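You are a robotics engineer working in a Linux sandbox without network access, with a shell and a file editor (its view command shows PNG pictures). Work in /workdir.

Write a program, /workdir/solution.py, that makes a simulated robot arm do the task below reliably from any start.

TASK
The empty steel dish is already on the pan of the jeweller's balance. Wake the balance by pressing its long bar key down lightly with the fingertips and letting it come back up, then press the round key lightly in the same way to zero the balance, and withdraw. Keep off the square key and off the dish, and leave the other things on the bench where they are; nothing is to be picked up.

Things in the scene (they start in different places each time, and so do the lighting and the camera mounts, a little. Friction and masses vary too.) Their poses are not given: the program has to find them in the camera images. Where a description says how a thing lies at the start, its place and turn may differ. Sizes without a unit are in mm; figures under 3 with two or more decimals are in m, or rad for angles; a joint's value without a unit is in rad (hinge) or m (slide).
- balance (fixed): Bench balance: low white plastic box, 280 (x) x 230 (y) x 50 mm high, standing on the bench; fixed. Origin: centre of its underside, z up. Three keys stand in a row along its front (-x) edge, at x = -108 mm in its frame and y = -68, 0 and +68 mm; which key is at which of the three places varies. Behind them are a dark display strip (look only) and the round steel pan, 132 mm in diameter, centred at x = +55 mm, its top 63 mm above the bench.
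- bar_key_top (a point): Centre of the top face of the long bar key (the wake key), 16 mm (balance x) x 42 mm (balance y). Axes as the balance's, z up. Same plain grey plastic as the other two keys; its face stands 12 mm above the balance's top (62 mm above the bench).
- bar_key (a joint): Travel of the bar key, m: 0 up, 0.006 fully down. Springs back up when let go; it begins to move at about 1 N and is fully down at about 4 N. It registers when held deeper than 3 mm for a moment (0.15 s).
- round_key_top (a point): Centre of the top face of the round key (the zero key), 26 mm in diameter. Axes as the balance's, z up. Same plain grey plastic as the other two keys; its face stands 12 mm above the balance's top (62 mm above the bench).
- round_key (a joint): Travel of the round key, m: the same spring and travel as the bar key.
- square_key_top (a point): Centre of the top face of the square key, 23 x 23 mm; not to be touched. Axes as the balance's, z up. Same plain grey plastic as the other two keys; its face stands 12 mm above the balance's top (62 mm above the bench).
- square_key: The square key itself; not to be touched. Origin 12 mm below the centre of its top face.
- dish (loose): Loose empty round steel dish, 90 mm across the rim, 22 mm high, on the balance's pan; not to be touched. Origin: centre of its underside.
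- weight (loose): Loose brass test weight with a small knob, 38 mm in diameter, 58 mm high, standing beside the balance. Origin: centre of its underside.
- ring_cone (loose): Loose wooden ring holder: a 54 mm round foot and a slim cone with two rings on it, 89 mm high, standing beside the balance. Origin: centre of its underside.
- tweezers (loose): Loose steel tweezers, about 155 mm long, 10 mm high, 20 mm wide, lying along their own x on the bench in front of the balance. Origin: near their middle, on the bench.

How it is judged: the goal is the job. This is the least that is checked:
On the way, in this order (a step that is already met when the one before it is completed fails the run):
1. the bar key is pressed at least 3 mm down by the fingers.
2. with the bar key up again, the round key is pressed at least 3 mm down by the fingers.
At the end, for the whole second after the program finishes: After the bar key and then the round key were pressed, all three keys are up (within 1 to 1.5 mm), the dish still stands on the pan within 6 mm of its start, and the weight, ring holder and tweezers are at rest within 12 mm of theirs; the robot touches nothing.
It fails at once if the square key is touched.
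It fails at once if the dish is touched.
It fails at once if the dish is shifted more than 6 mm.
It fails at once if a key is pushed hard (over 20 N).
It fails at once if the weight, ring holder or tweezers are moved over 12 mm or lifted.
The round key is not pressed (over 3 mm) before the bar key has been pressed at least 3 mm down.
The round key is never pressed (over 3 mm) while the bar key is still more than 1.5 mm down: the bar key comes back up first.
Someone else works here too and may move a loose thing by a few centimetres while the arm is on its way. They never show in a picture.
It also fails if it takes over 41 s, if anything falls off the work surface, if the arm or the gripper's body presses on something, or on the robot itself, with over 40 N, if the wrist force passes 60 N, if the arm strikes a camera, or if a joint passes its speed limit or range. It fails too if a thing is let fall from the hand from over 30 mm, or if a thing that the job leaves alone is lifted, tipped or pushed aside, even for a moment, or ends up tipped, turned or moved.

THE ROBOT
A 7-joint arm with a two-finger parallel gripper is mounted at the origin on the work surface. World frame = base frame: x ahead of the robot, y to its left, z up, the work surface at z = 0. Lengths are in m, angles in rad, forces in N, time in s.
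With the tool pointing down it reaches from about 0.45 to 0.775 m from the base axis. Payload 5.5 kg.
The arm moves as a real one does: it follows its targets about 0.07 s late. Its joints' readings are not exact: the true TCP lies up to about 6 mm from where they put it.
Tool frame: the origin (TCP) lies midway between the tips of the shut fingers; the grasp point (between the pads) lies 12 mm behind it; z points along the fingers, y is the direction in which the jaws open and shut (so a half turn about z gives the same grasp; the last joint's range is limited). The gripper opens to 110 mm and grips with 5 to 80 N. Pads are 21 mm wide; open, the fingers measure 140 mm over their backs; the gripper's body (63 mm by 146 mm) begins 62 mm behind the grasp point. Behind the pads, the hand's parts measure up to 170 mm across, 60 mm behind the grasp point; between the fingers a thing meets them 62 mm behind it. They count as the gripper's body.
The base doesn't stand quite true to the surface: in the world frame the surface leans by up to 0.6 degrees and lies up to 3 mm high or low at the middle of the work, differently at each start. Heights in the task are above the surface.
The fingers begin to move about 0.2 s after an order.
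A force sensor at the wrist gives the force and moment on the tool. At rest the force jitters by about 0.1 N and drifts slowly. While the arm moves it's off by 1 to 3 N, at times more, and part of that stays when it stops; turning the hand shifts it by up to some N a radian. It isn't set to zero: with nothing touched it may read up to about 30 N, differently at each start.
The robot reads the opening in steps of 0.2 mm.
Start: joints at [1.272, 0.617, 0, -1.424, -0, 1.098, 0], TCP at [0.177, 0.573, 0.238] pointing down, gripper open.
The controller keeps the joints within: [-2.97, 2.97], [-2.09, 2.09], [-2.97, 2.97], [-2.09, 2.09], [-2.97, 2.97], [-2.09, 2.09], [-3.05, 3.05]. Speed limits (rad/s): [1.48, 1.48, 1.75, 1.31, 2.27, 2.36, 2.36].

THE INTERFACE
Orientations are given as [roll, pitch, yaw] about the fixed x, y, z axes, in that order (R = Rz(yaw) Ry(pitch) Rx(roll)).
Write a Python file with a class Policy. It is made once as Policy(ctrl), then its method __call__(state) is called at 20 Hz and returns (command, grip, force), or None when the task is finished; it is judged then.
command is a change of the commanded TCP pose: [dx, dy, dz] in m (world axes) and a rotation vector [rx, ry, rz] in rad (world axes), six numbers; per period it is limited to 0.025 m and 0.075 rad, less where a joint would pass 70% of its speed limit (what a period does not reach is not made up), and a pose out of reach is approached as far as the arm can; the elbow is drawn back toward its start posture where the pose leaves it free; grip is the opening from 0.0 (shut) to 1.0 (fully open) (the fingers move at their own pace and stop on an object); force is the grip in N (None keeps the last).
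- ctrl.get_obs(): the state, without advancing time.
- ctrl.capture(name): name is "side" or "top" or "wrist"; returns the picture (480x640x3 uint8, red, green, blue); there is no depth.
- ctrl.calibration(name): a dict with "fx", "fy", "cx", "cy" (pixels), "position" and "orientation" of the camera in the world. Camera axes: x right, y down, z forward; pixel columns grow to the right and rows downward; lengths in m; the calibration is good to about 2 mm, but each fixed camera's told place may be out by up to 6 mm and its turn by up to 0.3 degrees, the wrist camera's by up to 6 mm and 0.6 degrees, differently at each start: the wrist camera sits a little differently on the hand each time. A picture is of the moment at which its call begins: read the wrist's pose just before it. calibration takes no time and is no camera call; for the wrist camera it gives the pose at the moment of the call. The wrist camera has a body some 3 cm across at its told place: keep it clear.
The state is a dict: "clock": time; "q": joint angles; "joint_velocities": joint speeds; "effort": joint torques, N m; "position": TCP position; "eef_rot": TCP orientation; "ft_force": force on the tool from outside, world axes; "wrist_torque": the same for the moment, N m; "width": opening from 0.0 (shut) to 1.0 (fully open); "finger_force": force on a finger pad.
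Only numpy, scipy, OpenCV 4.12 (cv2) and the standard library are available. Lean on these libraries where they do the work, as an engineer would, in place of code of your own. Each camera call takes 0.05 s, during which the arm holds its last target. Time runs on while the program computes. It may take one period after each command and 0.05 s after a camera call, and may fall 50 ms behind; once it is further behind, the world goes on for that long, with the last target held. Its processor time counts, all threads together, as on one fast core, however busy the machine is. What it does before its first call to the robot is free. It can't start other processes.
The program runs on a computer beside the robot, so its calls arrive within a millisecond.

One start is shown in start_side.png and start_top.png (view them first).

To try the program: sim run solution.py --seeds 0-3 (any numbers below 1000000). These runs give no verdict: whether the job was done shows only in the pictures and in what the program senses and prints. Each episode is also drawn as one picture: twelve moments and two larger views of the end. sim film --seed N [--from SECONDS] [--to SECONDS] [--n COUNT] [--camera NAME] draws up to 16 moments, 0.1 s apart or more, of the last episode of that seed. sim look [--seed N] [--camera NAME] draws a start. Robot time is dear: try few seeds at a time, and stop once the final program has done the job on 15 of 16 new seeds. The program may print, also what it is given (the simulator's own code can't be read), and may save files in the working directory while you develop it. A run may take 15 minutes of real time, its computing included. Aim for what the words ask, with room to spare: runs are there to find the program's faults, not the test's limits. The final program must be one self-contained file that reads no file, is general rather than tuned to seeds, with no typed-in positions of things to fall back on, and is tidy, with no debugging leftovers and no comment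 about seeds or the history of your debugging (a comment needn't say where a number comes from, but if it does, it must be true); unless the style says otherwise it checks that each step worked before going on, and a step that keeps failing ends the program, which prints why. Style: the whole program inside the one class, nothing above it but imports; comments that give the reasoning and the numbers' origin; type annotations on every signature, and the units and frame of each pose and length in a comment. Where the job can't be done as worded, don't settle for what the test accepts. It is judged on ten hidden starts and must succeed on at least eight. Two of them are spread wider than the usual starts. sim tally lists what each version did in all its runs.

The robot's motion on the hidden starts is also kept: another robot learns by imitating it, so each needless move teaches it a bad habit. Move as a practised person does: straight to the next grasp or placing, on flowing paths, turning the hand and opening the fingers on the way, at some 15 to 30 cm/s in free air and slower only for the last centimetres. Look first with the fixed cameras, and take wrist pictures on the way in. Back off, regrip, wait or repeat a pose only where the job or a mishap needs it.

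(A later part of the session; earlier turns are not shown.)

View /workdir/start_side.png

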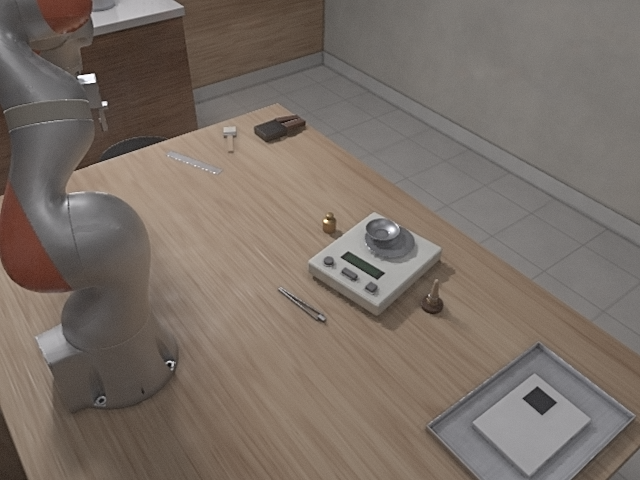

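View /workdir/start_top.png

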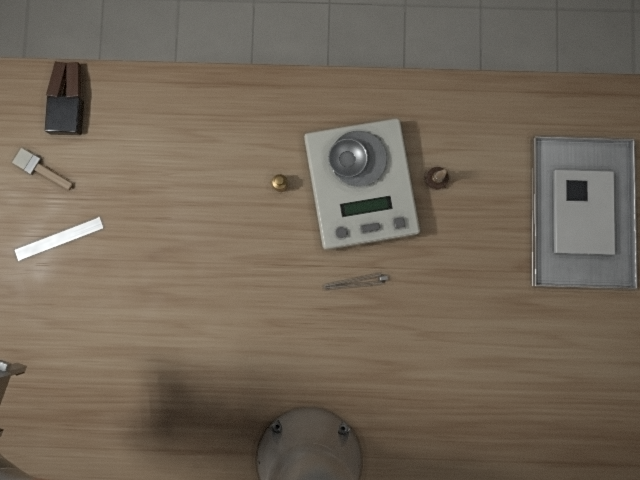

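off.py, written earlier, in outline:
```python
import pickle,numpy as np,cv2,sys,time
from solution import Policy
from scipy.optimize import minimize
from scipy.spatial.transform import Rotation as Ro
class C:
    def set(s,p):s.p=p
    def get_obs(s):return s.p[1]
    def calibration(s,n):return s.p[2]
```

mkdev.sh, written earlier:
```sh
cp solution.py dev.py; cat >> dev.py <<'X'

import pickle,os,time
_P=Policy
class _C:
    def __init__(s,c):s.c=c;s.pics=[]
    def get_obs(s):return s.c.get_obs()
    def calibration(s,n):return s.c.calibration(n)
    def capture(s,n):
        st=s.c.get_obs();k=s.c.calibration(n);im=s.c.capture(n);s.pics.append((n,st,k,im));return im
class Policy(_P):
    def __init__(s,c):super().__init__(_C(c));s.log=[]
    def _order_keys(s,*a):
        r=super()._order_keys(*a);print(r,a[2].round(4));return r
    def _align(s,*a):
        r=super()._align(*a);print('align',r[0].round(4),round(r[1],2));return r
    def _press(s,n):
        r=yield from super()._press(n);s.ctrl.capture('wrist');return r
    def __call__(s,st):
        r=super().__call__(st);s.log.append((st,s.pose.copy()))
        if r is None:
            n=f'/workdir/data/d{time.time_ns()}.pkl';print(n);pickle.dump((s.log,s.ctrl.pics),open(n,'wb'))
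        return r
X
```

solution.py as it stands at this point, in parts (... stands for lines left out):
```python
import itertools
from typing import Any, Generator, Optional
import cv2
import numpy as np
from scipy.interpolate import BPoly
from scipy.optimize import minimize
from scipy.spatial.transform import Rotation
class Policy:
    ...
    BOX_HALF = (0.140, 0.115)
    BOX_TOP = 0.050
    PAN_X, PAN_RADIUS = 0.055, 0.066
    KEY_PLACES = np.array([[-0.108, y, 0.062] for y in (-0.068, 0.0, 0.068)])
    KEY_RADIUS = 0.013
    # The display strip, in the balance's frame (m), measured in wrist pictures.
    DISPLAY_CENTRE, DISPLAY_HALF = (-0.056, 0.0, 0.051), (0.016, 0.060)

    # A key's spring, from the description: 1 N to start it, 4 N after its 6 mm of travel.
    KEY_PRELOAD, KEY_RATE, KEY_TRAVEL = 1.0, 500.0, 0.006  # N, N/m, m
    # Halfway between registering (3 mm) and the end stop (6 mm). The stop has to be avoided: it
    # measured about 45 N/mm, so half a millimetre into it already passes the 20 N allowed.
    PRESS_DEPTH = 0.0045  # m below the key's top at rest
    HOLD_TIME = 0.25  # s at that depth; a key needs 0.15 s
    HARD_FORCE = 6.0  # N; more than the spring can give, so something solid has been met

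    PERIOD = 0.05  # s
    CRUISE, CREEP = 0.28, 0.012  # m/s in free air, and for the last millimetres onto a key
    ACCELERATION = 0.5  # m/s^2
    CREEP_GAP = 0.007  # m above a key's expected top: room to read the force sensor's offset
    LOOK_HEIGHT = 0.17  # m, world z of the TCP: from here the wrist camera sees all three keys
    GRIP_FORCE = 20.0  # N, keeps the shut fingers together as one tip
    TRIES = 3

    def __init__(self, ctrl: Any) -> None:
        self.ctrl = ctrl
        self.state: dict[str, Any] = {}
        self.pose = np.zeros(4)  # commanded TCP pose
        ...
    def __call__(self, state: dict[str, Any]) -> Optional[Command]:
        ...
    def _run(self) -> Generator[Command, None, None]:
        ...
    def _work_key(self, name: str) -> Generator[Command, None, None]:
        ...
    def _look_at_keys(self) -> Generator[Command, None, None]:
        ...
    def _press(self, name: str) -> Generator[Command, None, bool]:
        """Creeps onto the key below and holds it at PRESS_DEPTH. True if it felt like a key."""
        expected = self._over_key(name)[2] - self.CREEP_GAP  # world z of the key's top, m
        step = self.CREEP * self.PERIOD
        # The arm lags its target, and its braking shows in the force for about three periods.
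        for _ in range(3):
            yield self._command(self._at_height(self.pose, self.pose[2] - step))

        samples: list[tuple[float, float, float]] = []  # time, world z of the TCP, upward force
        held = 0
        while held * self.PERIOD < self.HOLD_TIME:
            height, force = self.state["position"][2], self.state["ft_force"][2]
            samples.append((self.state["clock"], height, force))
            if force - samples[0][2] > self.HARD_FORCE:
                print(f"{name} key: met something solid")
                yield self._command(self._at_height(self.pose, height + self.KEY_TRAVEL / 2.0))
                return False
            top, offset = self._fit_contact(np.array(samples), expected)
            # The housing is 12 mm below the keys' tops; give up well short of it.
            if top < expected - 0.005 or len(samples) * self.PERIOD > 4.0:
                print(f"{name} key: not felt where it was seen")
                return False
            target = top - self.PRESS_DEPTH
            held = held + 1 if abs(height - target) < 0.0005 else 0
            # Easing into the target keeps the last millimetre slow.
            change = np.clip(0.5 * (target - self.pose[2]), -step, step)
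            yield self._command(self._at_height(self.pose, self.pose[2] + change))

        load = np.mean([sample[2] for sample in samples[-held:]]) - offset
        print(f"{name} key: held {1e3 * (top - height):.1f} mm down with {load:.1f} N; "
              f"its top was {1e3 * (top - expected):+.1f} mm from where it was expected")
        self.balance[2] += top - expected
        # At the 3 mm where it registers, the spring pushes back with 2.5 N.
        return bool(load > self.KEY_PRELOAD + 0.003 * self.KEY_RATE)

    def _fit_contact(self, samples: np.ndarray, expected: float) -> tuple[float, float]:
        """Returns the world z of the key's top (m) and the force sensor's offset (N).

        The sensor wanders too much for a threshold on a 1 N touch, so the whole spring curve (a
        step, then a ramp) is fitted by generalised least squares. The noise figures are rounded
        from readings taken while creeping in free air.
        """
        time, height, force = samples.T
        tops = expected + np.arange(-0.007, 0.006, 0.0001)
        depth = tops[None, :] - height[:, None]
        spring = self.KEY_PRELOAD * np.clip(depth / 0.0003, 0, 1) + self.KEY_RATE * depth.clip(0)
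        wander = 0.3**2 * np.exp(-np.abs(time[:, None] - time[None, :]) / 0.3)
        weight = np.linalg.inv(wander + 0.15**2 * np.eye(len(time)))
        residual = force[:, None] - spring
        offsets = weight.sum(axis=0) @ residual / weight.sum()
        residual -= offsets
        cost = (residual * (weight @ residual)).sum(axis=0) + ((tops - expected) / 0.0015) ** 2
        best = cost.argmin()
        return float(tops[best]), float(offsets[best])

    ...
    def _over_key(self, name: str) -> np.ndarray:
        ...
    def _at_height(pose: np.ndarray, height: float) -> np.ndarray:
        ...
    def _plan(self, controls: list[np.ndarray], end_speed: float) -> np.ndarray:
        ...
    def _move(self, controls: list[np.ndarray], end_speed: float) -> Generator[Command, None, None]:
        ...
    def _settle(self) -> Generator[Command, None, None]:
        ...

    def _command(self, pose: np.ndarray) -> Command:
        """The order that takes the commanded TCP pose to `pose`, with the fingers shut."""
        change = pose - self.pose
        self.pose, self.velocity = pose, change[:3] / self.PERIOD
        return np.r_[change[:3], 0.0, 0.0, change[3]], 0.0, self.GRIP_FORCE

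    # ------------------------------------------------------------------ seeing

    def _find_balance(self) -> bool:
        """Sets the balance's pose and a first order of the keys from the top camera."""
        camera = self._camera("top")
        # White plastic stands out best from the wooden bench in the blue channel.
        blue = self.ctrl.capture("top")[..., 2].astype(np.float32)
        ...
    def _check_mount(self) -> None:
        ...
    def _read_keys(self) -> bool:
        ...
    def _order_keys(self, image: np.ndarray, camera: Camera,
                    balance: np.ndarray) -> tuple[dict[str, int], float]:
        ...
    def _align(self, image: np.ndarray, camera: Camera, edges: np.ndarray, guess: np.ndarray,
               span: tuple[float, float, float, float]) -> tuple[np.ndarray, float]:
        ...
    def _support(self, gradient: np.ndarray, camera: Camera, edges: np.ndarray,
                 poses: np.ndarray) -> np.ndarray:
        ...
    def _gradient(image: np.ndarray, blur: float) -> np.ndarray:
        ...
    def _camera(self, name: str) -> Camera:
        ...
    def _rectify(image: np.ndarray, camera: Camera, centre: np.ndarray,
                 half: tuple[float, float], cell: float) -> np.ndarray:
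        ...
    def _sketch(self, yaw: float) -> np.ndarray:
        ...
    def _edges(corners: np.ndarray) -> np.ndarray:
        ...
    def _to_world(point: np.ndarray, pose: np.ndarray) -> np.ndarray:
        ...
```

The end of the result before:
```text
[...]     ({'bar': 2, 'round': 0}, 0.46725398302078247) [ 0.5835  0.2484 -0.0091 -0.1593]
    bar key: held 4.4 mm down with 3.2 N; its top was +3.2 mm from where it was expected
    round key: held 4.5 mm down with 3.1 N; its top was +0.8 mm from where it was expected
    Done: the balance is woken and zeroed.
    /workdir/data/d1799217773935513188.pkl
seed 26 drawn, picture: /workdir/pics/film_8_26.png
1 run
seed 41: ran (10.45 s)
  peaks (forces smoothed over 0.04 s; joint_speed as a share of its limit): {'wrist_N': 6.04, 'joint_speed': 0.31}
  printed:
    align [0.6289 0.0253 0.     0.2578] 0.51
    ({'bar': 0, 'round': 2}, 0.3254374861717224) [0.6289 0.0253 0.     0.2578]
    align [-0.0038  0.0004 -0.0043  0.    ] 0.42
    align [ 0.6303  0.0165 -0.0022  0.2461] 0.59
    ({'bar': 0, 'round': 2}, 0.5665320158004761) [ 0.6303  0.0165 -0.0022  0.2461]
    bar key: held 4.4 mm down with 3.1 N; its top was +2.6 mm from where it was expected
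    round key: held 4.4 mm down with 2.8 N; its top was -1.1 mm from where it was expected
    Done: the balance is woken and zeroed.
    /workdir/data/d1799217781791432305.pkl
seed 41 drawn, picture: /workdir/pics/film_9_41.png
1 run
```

```bash
cd /workdir; cat > show2.py <<'E'
import pickle,numpy as np,cv2,glob,sys
np.set_printoptions(precision=2,suppress=True,linewidth=150)
F=sorted(glob.glob('data/d*.pkl'))[-4:];r=[];W=1800
plot=np.full((300*len(F),W,3),255,'u1')
for j,f in enumerate(F):
    log,pics=pickle.load(open(f,'rb'))
    r.append(np.hstack([p[3][...,::-1] for p in pics[2:5]]))
    t=np.array([s['clock'] for s,_ in log]);p=np.array([s['position'] for s,_ in log]);fz=np.array([s['ft_force'][2] for s,_ in log]);fz-=fz[0]
    v=np.r_[0,np.linalg.norm(np.diff(p,axis=0),axis=1)/np.diff(t)]
    print(f,'q max',np.abs([s['q'] for s,_ in log]).max(0),'gaps',[(round(a,2),round(b,2)) for a,b in zip(t,np.diff(t)) if b>.051])
    for y,col in((v*900,(255,0,0)),(fz*25+100,(0,0,255)),((p[:,2]-.05)*3000,(0,140,0))):
        pts=np.c_[t*190,300*j+295-np.clip(y,0,290)].astype(np.int32);cv2.polylines(plot,[pts],False,col,1,cv2.LINE_AA)
        for q in pts:cv2.circle(plot,tuple(q),2,col,-1)
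cv2.imwrite('m.png',np.vstack(r));cv2.imwrite('m2.png',plot)
E
python3 show2.py
```

View /workdir/m.png

View /workdir/m2.png

View /workdir/pics/film_6_30.png

```text
data/d1799217757996544937.pkl q max [1.27 0.66 0.29 2.06 0.24 1.1  0.14] gaps [(np.float64(0.0), np.float64(0.15)), (np.float64(2.3), np.float64(0.1)), (np.float64(4.25), np.float64(0.1)), (np.float64(6.55), np.float64(0.1))]
data/d1799217765849303579.pkl q max [1.27 0.88 0.31 1.75 0.24 1.1  0.64] gaps [(np.float64(0.0), np.float64(0.15)), (np.float64(2.8), np.float64(0.1)), (np.float64(4.6), np.float64(0.1)), (np.float64(7.3), np.float64(0.1))]
data/d1799217773935513188.pkl q max [1.27 0.87 0.27 1.81 0.22 1.1  0.67] gaps [(np.float64(0.0), np.float64(0.15)), (np.float64(1.9), np.float64(0.1)), (np.float64(3.7), np.float64(0.1)), (np.float64(6.25), np.float64(0.1))]
data/d1799217781791432305.pkl q max [1.27 0.79 0.22 1.79 0.17 1.1  0.52] gaps [(np.float64(0.0), np.float64(0.15)), (np.float64(3.35), np.float64(0.1)), (np.float64(5.15), np.float64(0.1)), (np.float64(7.85), np.float64(0.1))]
```

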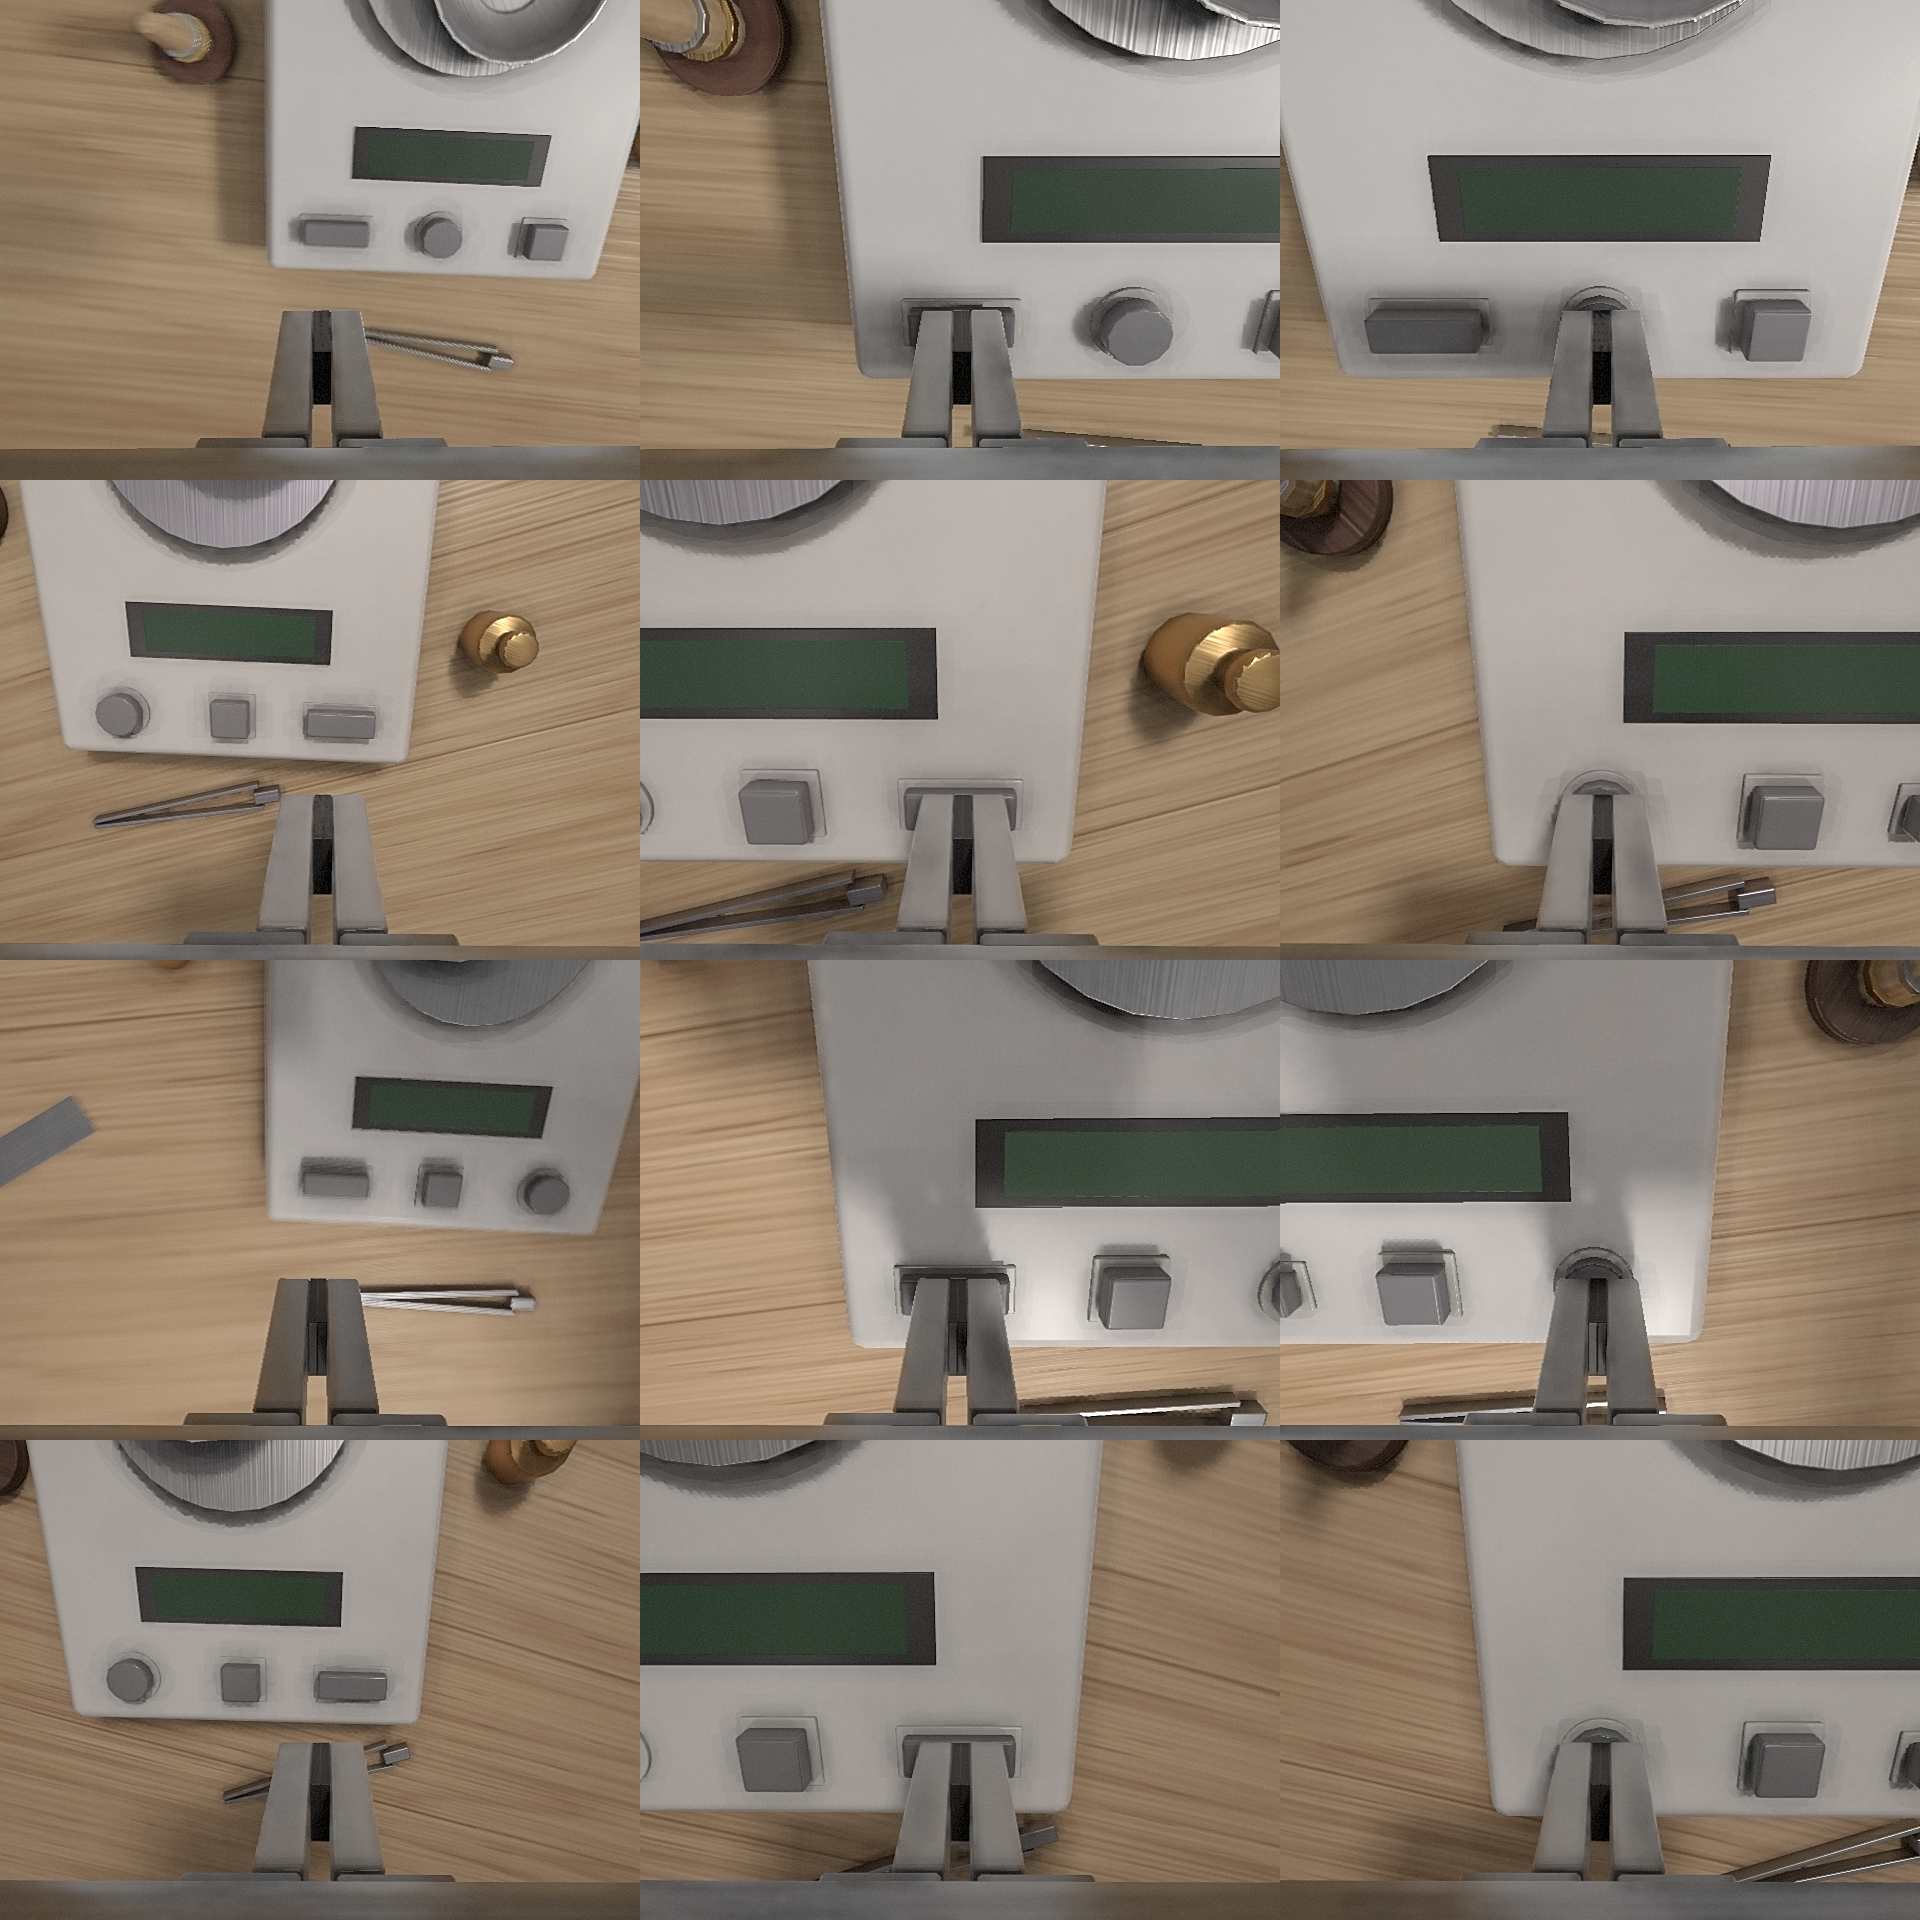

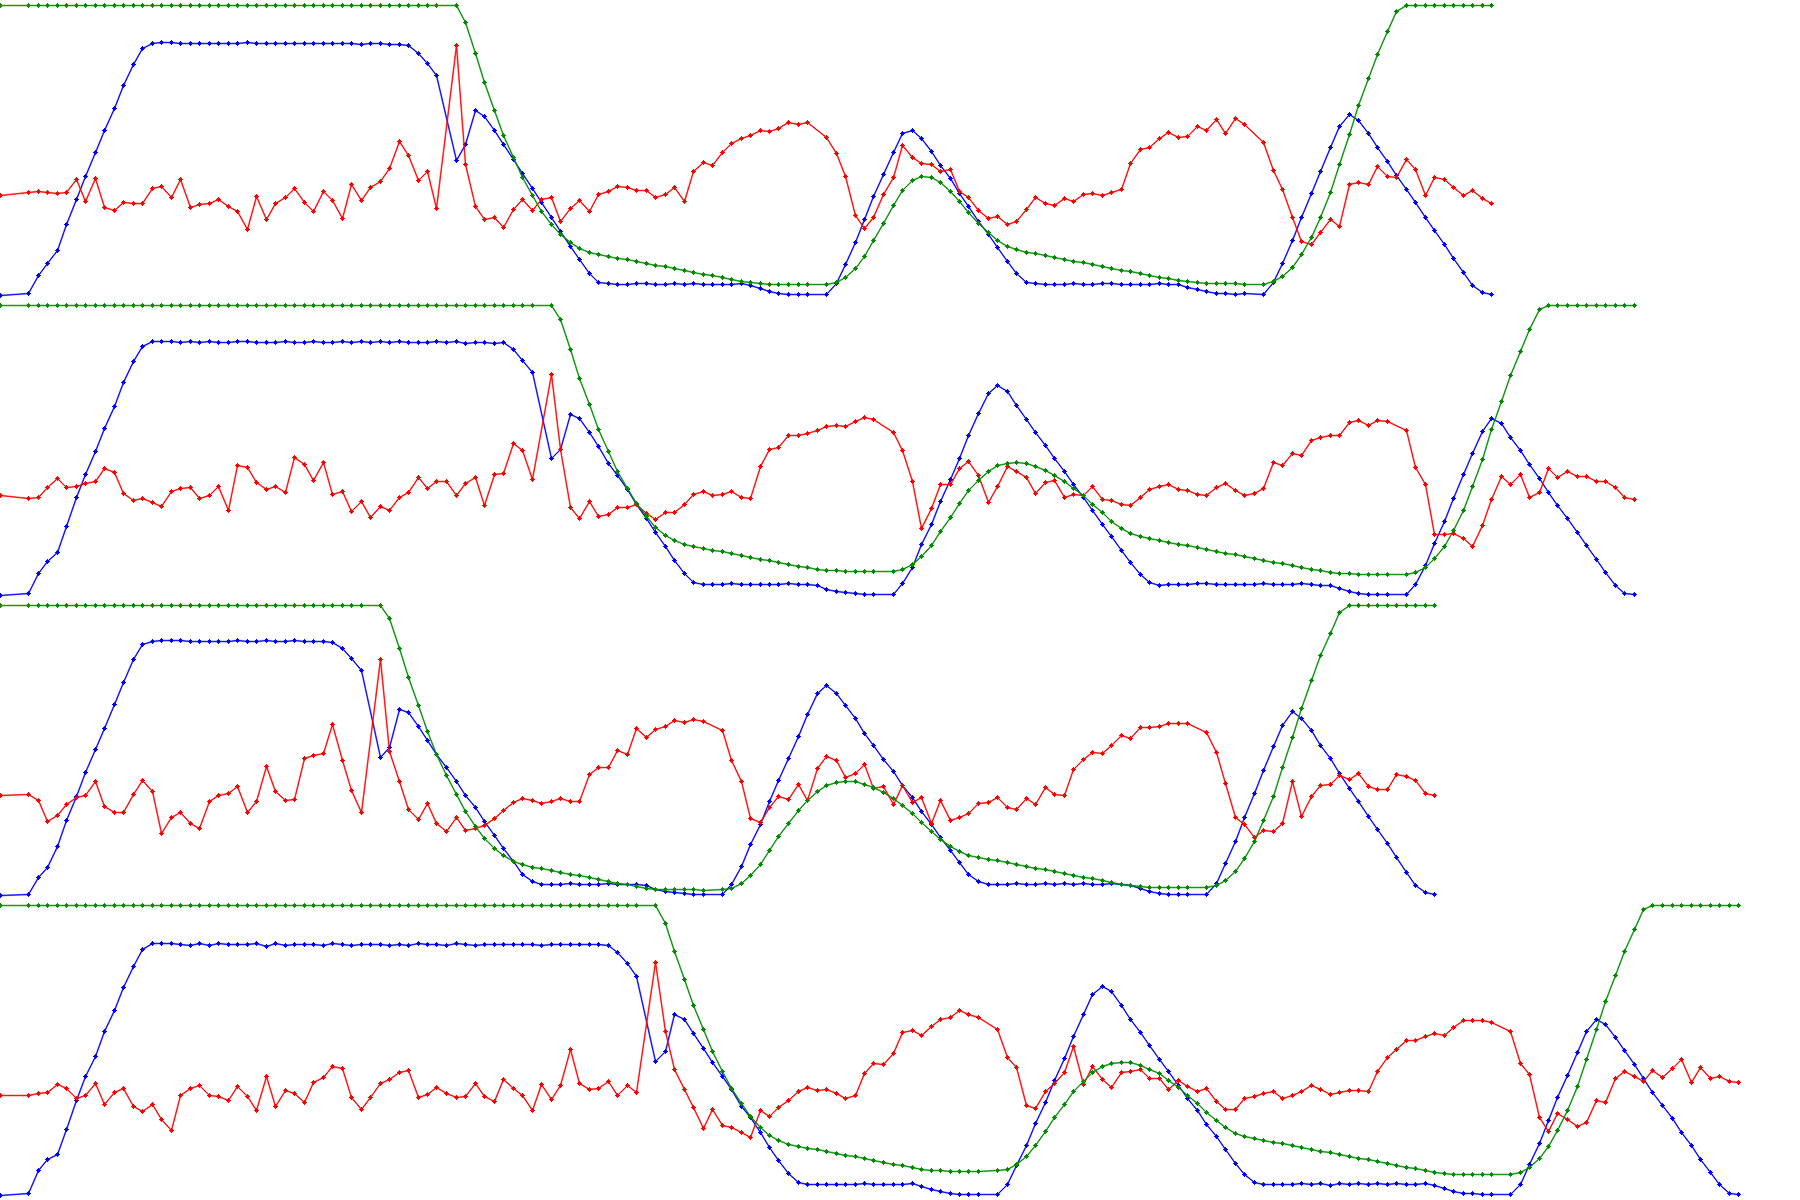

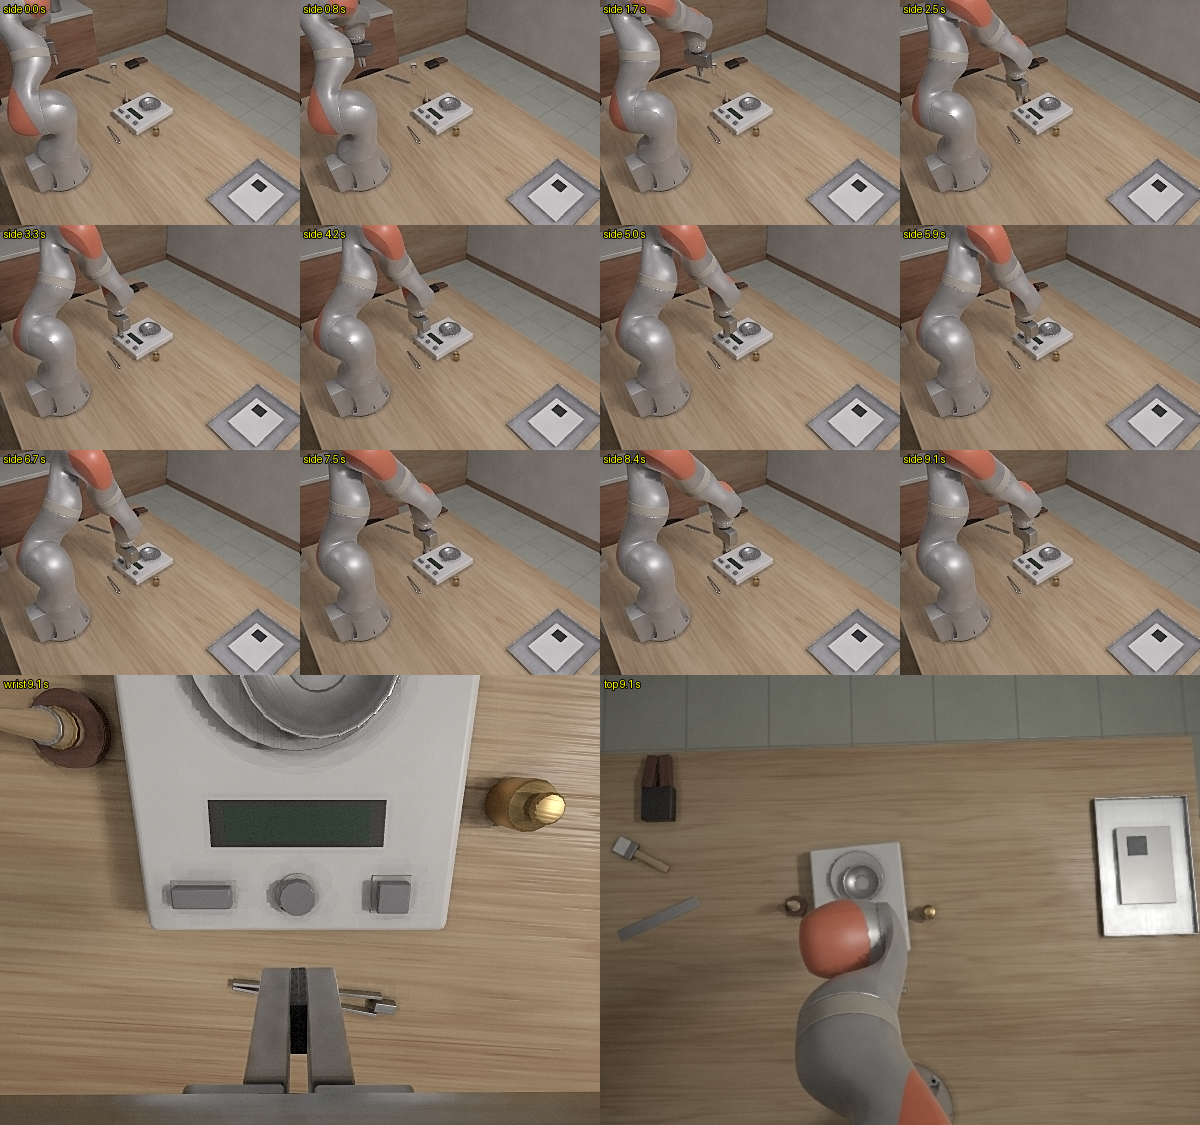

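```bash
cd /workdir; cat > bias.py <<'E'
from off import *
import glob
c=C();P=Policy(c);A=[];Y=[]
for f in sorted(glob.glob('data/p*.pkl'))+sorted(glob.glob('data/d*.pkl')):
    log,pics=pickle.load(open(f,'rb'))
    c.set(pics[0]);P._find_balance();c.set(pics[1]);P._check_mount();b0=P.balance.copy()
    t=np.array([s['clock'] for s,_ in log]);z=np.array([s['position'][2] for s,_ in log]);fz=np.array([s['ft_force'][2] for s,_ in log])
    if '/p' in f: top=z.min()+.0067;ends=[np.argmax(z<top-.0057)]
    else: ends=[np.searchsorted(t,p[1]['clock']-.001) for p in pics[3:5]]
    for n,e in enumerate(ends):
        st=max(i for i in range(e) if z[i-1]-z[i]>.001)+2
        S=np.c_[t,z,fz][st:e];tp,off=P._fit_contact(S,z[e]+.0045)
        if '/p' in f:print('  fit',tp*1e3,'stop',top*1e3)
        elif n==0:top=tp
        d=(tp-S[:,1])*1e3;b=S[d<-.3,2].mean();m=d>.4;A+=list(d[m]);Y+=list(S[m,2]-b)
    res=[]
    for p in pics[2:]:
        c.set(p);K,R,pos=P._camera('wrist');cam=K,R,pos+Ro.from_euler('xyz',p[1]['eef_rot']).apply(P.mount_error)
        b,s=P._align(p[3][...,2].astype('f4'),cam,P.display,b0,(.02,.02,.01,.03))
        res.append((round(p[1]['position'][2]*1e3),round((top-b[2]-.062)*1e3,1),round(s,2)))
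    print(f[:8],P.mount_error*1e3,P.places,[tuple(map(float,r)) for r in res])
print(np.polyfit(A,Y,1),np.std(Y-np.polyval(np.polyfit(A,Y,1),A)))
E
python3 bias.py
```

```text
  fit 56.878958811368435 stop 57.09771130831571
data/p2. [ 1.08 -0.16  2.56] {'bar': 0, 'round': 1} [(190.0, -0.4, 0.59), (149.0, -0.8, 0.56), (50.0, -1.4, 0.39)]
  fit 61.89881765776364 stop 61.61197286061807
data/p3. [ 1.22 -0.14 -4.57] {'bar': 2, 'round': 0} [(190.0, -0.6, 0.55), (145.0, 0.1, 0.55), (55.0, 0.3, 0.38)]
  fit 59.179895022321396 stop 59.28089778148656
data/p4. [-4.16  0.55 -0.53] {'bar': 1, 'round': 0} [(189.0, 1.2, 0.55), (143.0, 1.1, 0.58), (53.0, 0.2, 0.5)]
data/d17 [-2.96 -0.26 -2.4 ] {'bar': 2, 'round': 1} [(163.0, 0.7, 0.56), (53.0, -1.6, 0.41), (54.0, -0.7, 0.54)]
data/d17 [-0.57  0.22  4.99] {'bar': 0, 'round': 2} [(164.0, 2.8, 0.56), (58.0, -0.6, 0.42), (57.0, 0.9, 0.39)]
data/d17 [-3.98 -1.71  1.83] {'bar': 2, 'round': 0} [(165.0, 3.2, 0.49), (52.0, -0.7, 0.39), (52.0, -1.2, 0.4)]
data/d17 [ 3.84 -0.36  4.26] {'bar': 0, 'round': 2} [(161.0, 2.6, 0.59), (58.0, 0.1, 0.42), (57.0, 1.1, 0.4)]
[0.42 0.99] 0.2740781793767549
```

```bash
cd /workdir; python3 - <<'E'
s=open('solution.py').read()
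def rep(a,b):
    global s
    assert s.count(a)==1,a
    s=s.replace(a,b)
rep('''    # A key's spring, from the description: 1 N to start it, 4 N after its 6 mm of travel.
    KEY_PRELOAD, KEY_RATE, KEY_TRAVEL = 1.0, 500.0, 0.006  # N, N/m, m
''','''    # A key's spring as the wrist sensor reads it, close to the described 1 N up and 4 N down.
    KEY_PRELOAD, KEY_RATE = 1.0, 430.0  # N, N/m
    REGISTER_DEPTH = 0.003  # m
''')
rep("height + self.KEY_TRAVEL / 2.0","height + self.PRESS_DEPTH")
rep('''        # At the 3 mm where it registers, the spring pushes back with 2.5 N.
        return bool(load > self.KEY_PRELOAD + 0.003 * self.KEY_RATE)''','''        return bool(load > self.KEY_PRELOAD + self.REGISTER_DEPTH * self.KEY_RATE)''')
rep('''    CREEP_GAP = 0.007  # m above a key's expected top: room to read the force sensor's offset
''','''    # A key's height as seen can be 3 mm out; the rest is room to read the force sensor's offset.
    CREEP_GAP = 0.008  # m above a key's expected top
''')
rep("np.arange(-0.007, 0.006, 0.0001)","np.arange(-0.008, self.CREEP_GAP, 0.0001)")
rep("top < expected - 0.005","top < expected - 0.006")
rep("/ 0.0015) ** 2","/ 0.002) ** 2")
rep('''from readings taken while creeping in free air.
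''','''from readings taken while creeping in free air. `samples` has rows of time, world z of the
        TCP and upward force; `expected`, the top's world z as seen, is trusted to about 2 mm.
''')
rep('''    GRIP_FORCE =''','''    # From the arm's link lengths: the elbow meets its limit with the wrist joint about 0.41 m
    # from the base axis at key height, and that joint is 0.284 m behind the TCP.
    LEAST_RADIUS, HAND_LENGTH = 0.435, 0.284  # m
    GRIP_FORCE =''')
a=s.index("        change = pose - self.pose\n");b=s.index("    # ------------------------------------------------------------------ seeing")
s=s[:a]+'''        shift = pose[:3] - self.pose[:3]
        turn = self._attitude(pose) * self._attitude(self.pose).inv()
        self.pose, self.velocity = pose, shift / self.PERIOD
        return np.r_[shift, turn.as_rotvec()], 0.0, self.GRIP_FORCE

    def _attitude(self, pose: np.ndarray) -> Rotation:
        """The tool's orientation in the world at a TCP pose.

        It points straight down, except close to the base: there the wrist stays out at
        LEAST_RADIUS and the fingers lean in, so that the elbow keeps off its limit.
        """
        radius = np.hypot(pose[0], pose[1])
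        lean = np.clip((self.LEAST_RADIUS - radius) / self.HAND_LENGTH, 0.0, 0.25)
        axis = np.array([-pose[1], pose[0], 0.0]) / radius
        return Rotation.from_rotvec(lean * axis) * Rotation.from_euler("xz", [np.pi, pose[3]])

'''+s[b:]
rep("From the arm's link lengths: the elbow","Worked out from the joint readings: the elbow") if False else None
rep('''    # From the arm's link lengths: the elbow meets its limit with the wrist joint about 0.41 m
    # from the base axis at key height, and that joint is 0.284 m behind the TCP.''','''    # At key height the elbow meets its limit when the wrist joint, HAND_LENGTH behind the TCP,
    # comes within about 0.41 m of the base axis.''')
open('solution.py','w').write(s)
E
cat > mc.py <<'E'
import numpy as np,io,contextlib
from solution import Policy
P=Policy(None);P.places={'bar':1};rng=np.random.default_rng(0)
for scale,spread in((1,.004),(1.5,.004),(2,.005)):
  R=[]
  for i in range(500):
    P.balance=np.array([.6,0,0,0.]);P.pose=np.array([.5,0,.07,-np.pi]);P.pose=P._over_key('bar');top=.062+rng.uniform(-spread,spread)
    h=[P.pose[2]+.003,P.pose[2]+.0013,P.pose[2]];w=rng.normal()*.25;t=0;g=P._press('bar');D=[];F=[];k=rng.uniform(400,500);pre=rng.uniform(.85,1.15)
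    while 1:
        z=.85*h[-2]+.15*h[-3];d=top-z;f=0 if d<0 else pre*min(1,d/.0002)+k*d+max(0,d-.006)*45e3
        w=.8*w+.6*.25*rng.normal();D.append(d);F.append(f)
        P.state=dict(position=np.array([0,0,z]),ft_force=np.array([0,0,f+scale*(w+.15*rng.normal())-.8*np.exp(-t/.1)]),clock=t);t+=.05
        try:
            with contextlib.redirect_stdout(io.StringIO()):next(g)
        except StopIteration as e:ok=e.value;break
        h.append(P.pose[2])
    R.append((ok,max(D)*1e3,max(F),(np.array(D)>.003).sum()*.05))
  R=np.array(R);print(scale,'ok',R[:,0].mean(),'depth pct',np.percentile(R[:,1],[0,1,50,99,100]).round(2),'F>20',(R[:,2]>20).sum(),'maxF',R[:,2].max().round(1),'false ok',((R[:,0]>0)&(R[:,3]<.2)).sum())
E
python3 mc.py
```

```text
1 ok 1.0 depth pct [3.17 3.93 4.43 4.94 5.73] F>20 0 maxF 3.7 false ok 0
1.5 ok 0.97 depth pct [1.02 2.86 4.43 6.23 6.9 ] F>20 4 maxF 44.3 false ok 6
2 ok 0.912 depth pct [-6.49 -2.71  4.4   6.75  7.2 ] F>20 9 maxF 58.1 false ok 30
```

```bash
cd /workdir; cat > noise.py <<'E'
import pickle,numpy as np,glob
np.set_printoptions(precision=2,suppress=True,linewidth=150)
V={}
for f in sorted(glob.glob('data/p*.pkl'))+sorted(glob.glob('data/d*.pkl')):
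    log,pics=pickle.load(open(f,'rb'))
    p=np.array([s['position'] for s,_ in log]);F=np.array([s['ft_force'] for s,_ in log]);z=p[:,2]
    v=np.r_[0,np.linalg.norm(np.diff(p,axis=0),axis=1)/.05]
    free=(v>.009)&(v<.017)&(z>z.min()+(.0072 if '/p' in f else .0062));free[:20]=0
    free&=np.roll(free,1)&np.roll(free,2)
    cr=(abs(v-.28)<.01)&(z>.22)
    row=[]
    for nm,m in(('creep',free),('cruise',cr)):
        for lag in(1,2,3,5,8,12):
            ok=np.array([m[i:i+lag+1].all() for i in range(len(m)-lag)]);d=(F[lag:]-F[:-lag])[ok];V.setdefault((nm,lag),[]).append(d)
            if lag==2:row.append(np.sqrt((d**2).mean(0)/2))
    print(f[:7],free.sum(),*row)
for k,d in V.items():d=np.concatenate(d);print(k,len(d),np.sqrt((d**2).mean(0)/2),abs(d).max(0))
E
python3 noise.py
```

```text
data/p2 22 [0.21 0.18 0.19] [0.55 0.58 0.64]
data/p3 17 [0.16 0.17 0.25] [0.58 0.55 0.72]
data/p4 18 [0.3  0.27 0.17] [0.51 0.6  0.57]
data/d1 11 [0.21 0.09 0.15] [0.46 0.62 0.43]
data/d1 12 [0.25 0.22 0.18] [0.74 0.58 0.49]
data/d1 7 [0.2  0.15 0.27] [0.84 0.81 0.75]
data/d1 12 [0.24 0.18 0.18] [0.59 0.62 0.51]
('creep', 1) 88 [0.16 0.15 0.16] [0.57 0.69 0.8 ]
('creep', 2) 78 [0.23 0.2  0.2 ] [0.83 0.62 0.64]
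('creep', 3) 68 [0.25 0.23 0.22] [0.99 1.   0.89]
('creep', 5) 50 [0.23 0.27 0.21] [0.77 0.85 0.75]
('creep', 8) 33 [0.24 0.3  0.24] [0.92 1.07 0.9 ]
('creep', 12) 21 [0.26 0.2  0.29] [0.68 0.67 0.77]
('cruise', 1) 197 [0.48 0.57 0.52] [1.99 2.56 2.01]
('cruise', 2) 190 [0.61 0.61 0.59] [2.41 2.46 2.3 ]
('cruise', 3) 183 [0.62 0.61 0.6 ] [2.41 2.61 2.61]
('cruise', 5) 169 [0.62 0.62 0.64] [2.73 2.38 2.55]
('cruise', 8) 148 [0.62 0.68 0.68] [2.58 2.46 2.63]
('cruise', 12) 120 [0.7  0.77 0.72] [2.96 3.2  2.65]
```

```bash
cd /workdir; sed -i 's|wander = 0.3\*\*2 \* np.exp(-np.abs(time\[:, None\] - time\[None, :\]) / 0.3)|wander = 0.25**2 * np.exp(-np.abs(time[:, None] - time[None, :]) / 0.15)|; s|wander + 0.15\*\*2|wander + 0.12**2|' solution.py; grep -n "wander" solution.py
sed -i 's/w=.8\*w+.6\*.25/w=.65*w+.76*.23/; s/w+.15\*rng/w+.1*rng/' mc.py; python3 mc.py
sh mkdev.sh; sed -i 's/= 0.435, 0.284/= 0.48, 0.284/' dev.py; sim run dev.py --seeds 30; python3 show2.py | tail -1; python3 -c "
import cv2;cv2.imwrite('m.png',np.vstack([cv2.imread('m.png')[-480:,:1800],cv2.imread('m2.png')[-300:]])) if (np:=__import__('numpy')) else 0"
```

View /workdir/m.png

```text
179:        The sensor wanders too much for a threshold on a 1 N touch, so the whole spring curve (a
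188:        wander = 0.25**2 * np.exp(-np.abs(time[:, None] - time[None, :]) / 0.15)
189:        weight = np.linalg.inv(wander + 0.12**2 * np.eye(len(time)))
1 ok 1.0 depth pct [2.64 3.95 4.42 5.   5.15] F>20 0 maxF 3.4 false ok 1
1.5 ok 0.992 depth pct [0.63 3.15 4.41 5.67 6.7 ] F>20 1 maxF 35.0 false ok 4
2 ok 0.958 depth pct [-3.12  1.81  4.4   6.16  7.12] F>20 3 maxF 54.8 false ok 15
seed 30: ran (9.1 s)
  peaks (forces smoothed over 0.04 s; joint_speed as a share of its limit): {'wrist_N': 6.08, 'joint_speed': 0.29}
  printed:
    align [0.5213 0.0935 0.     0.0822] 0.56
    ({'bar': 2, 'round': 1}, 0.4980390667915344) [0.5213 0.0935 0.     0.0822]
    align [0.003  0.0003 0.0024 0.    ] 0.43
    align [ 0.5235  0.0898 -0.0053  0.0574] 0.55
    ({'bar': 2, 'round': 1}, 0.43463534116744995) [ 0.5235  0.0898 -0.0053  0.0574]
    bar key: held 4.5 mm down with 2.7 N; its top was +2.2 mm from where it was expected
    round key: held 4.5 mm down with 2.8 N; its top was +1.5 mm from where it was expected
    Done: the balance is woken and zeroed.
    /workdir/data/d1799217935352855219.pkl
seed 30 drawn, picture: /workdir/pics/film_10_30.png
1 run
data/d1799217935352855219.pkl q max [1.27 0.72 0.29 1.89 0.2  1.1  0.18] gaps [(np.float64(0.0), np.float64(0.15)), (np.float64(2.3), np.float64(0.1)), (np.float64(4.2), np.float64(0.1)), (np.float64(6.5), np.float64(0.1))]
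```

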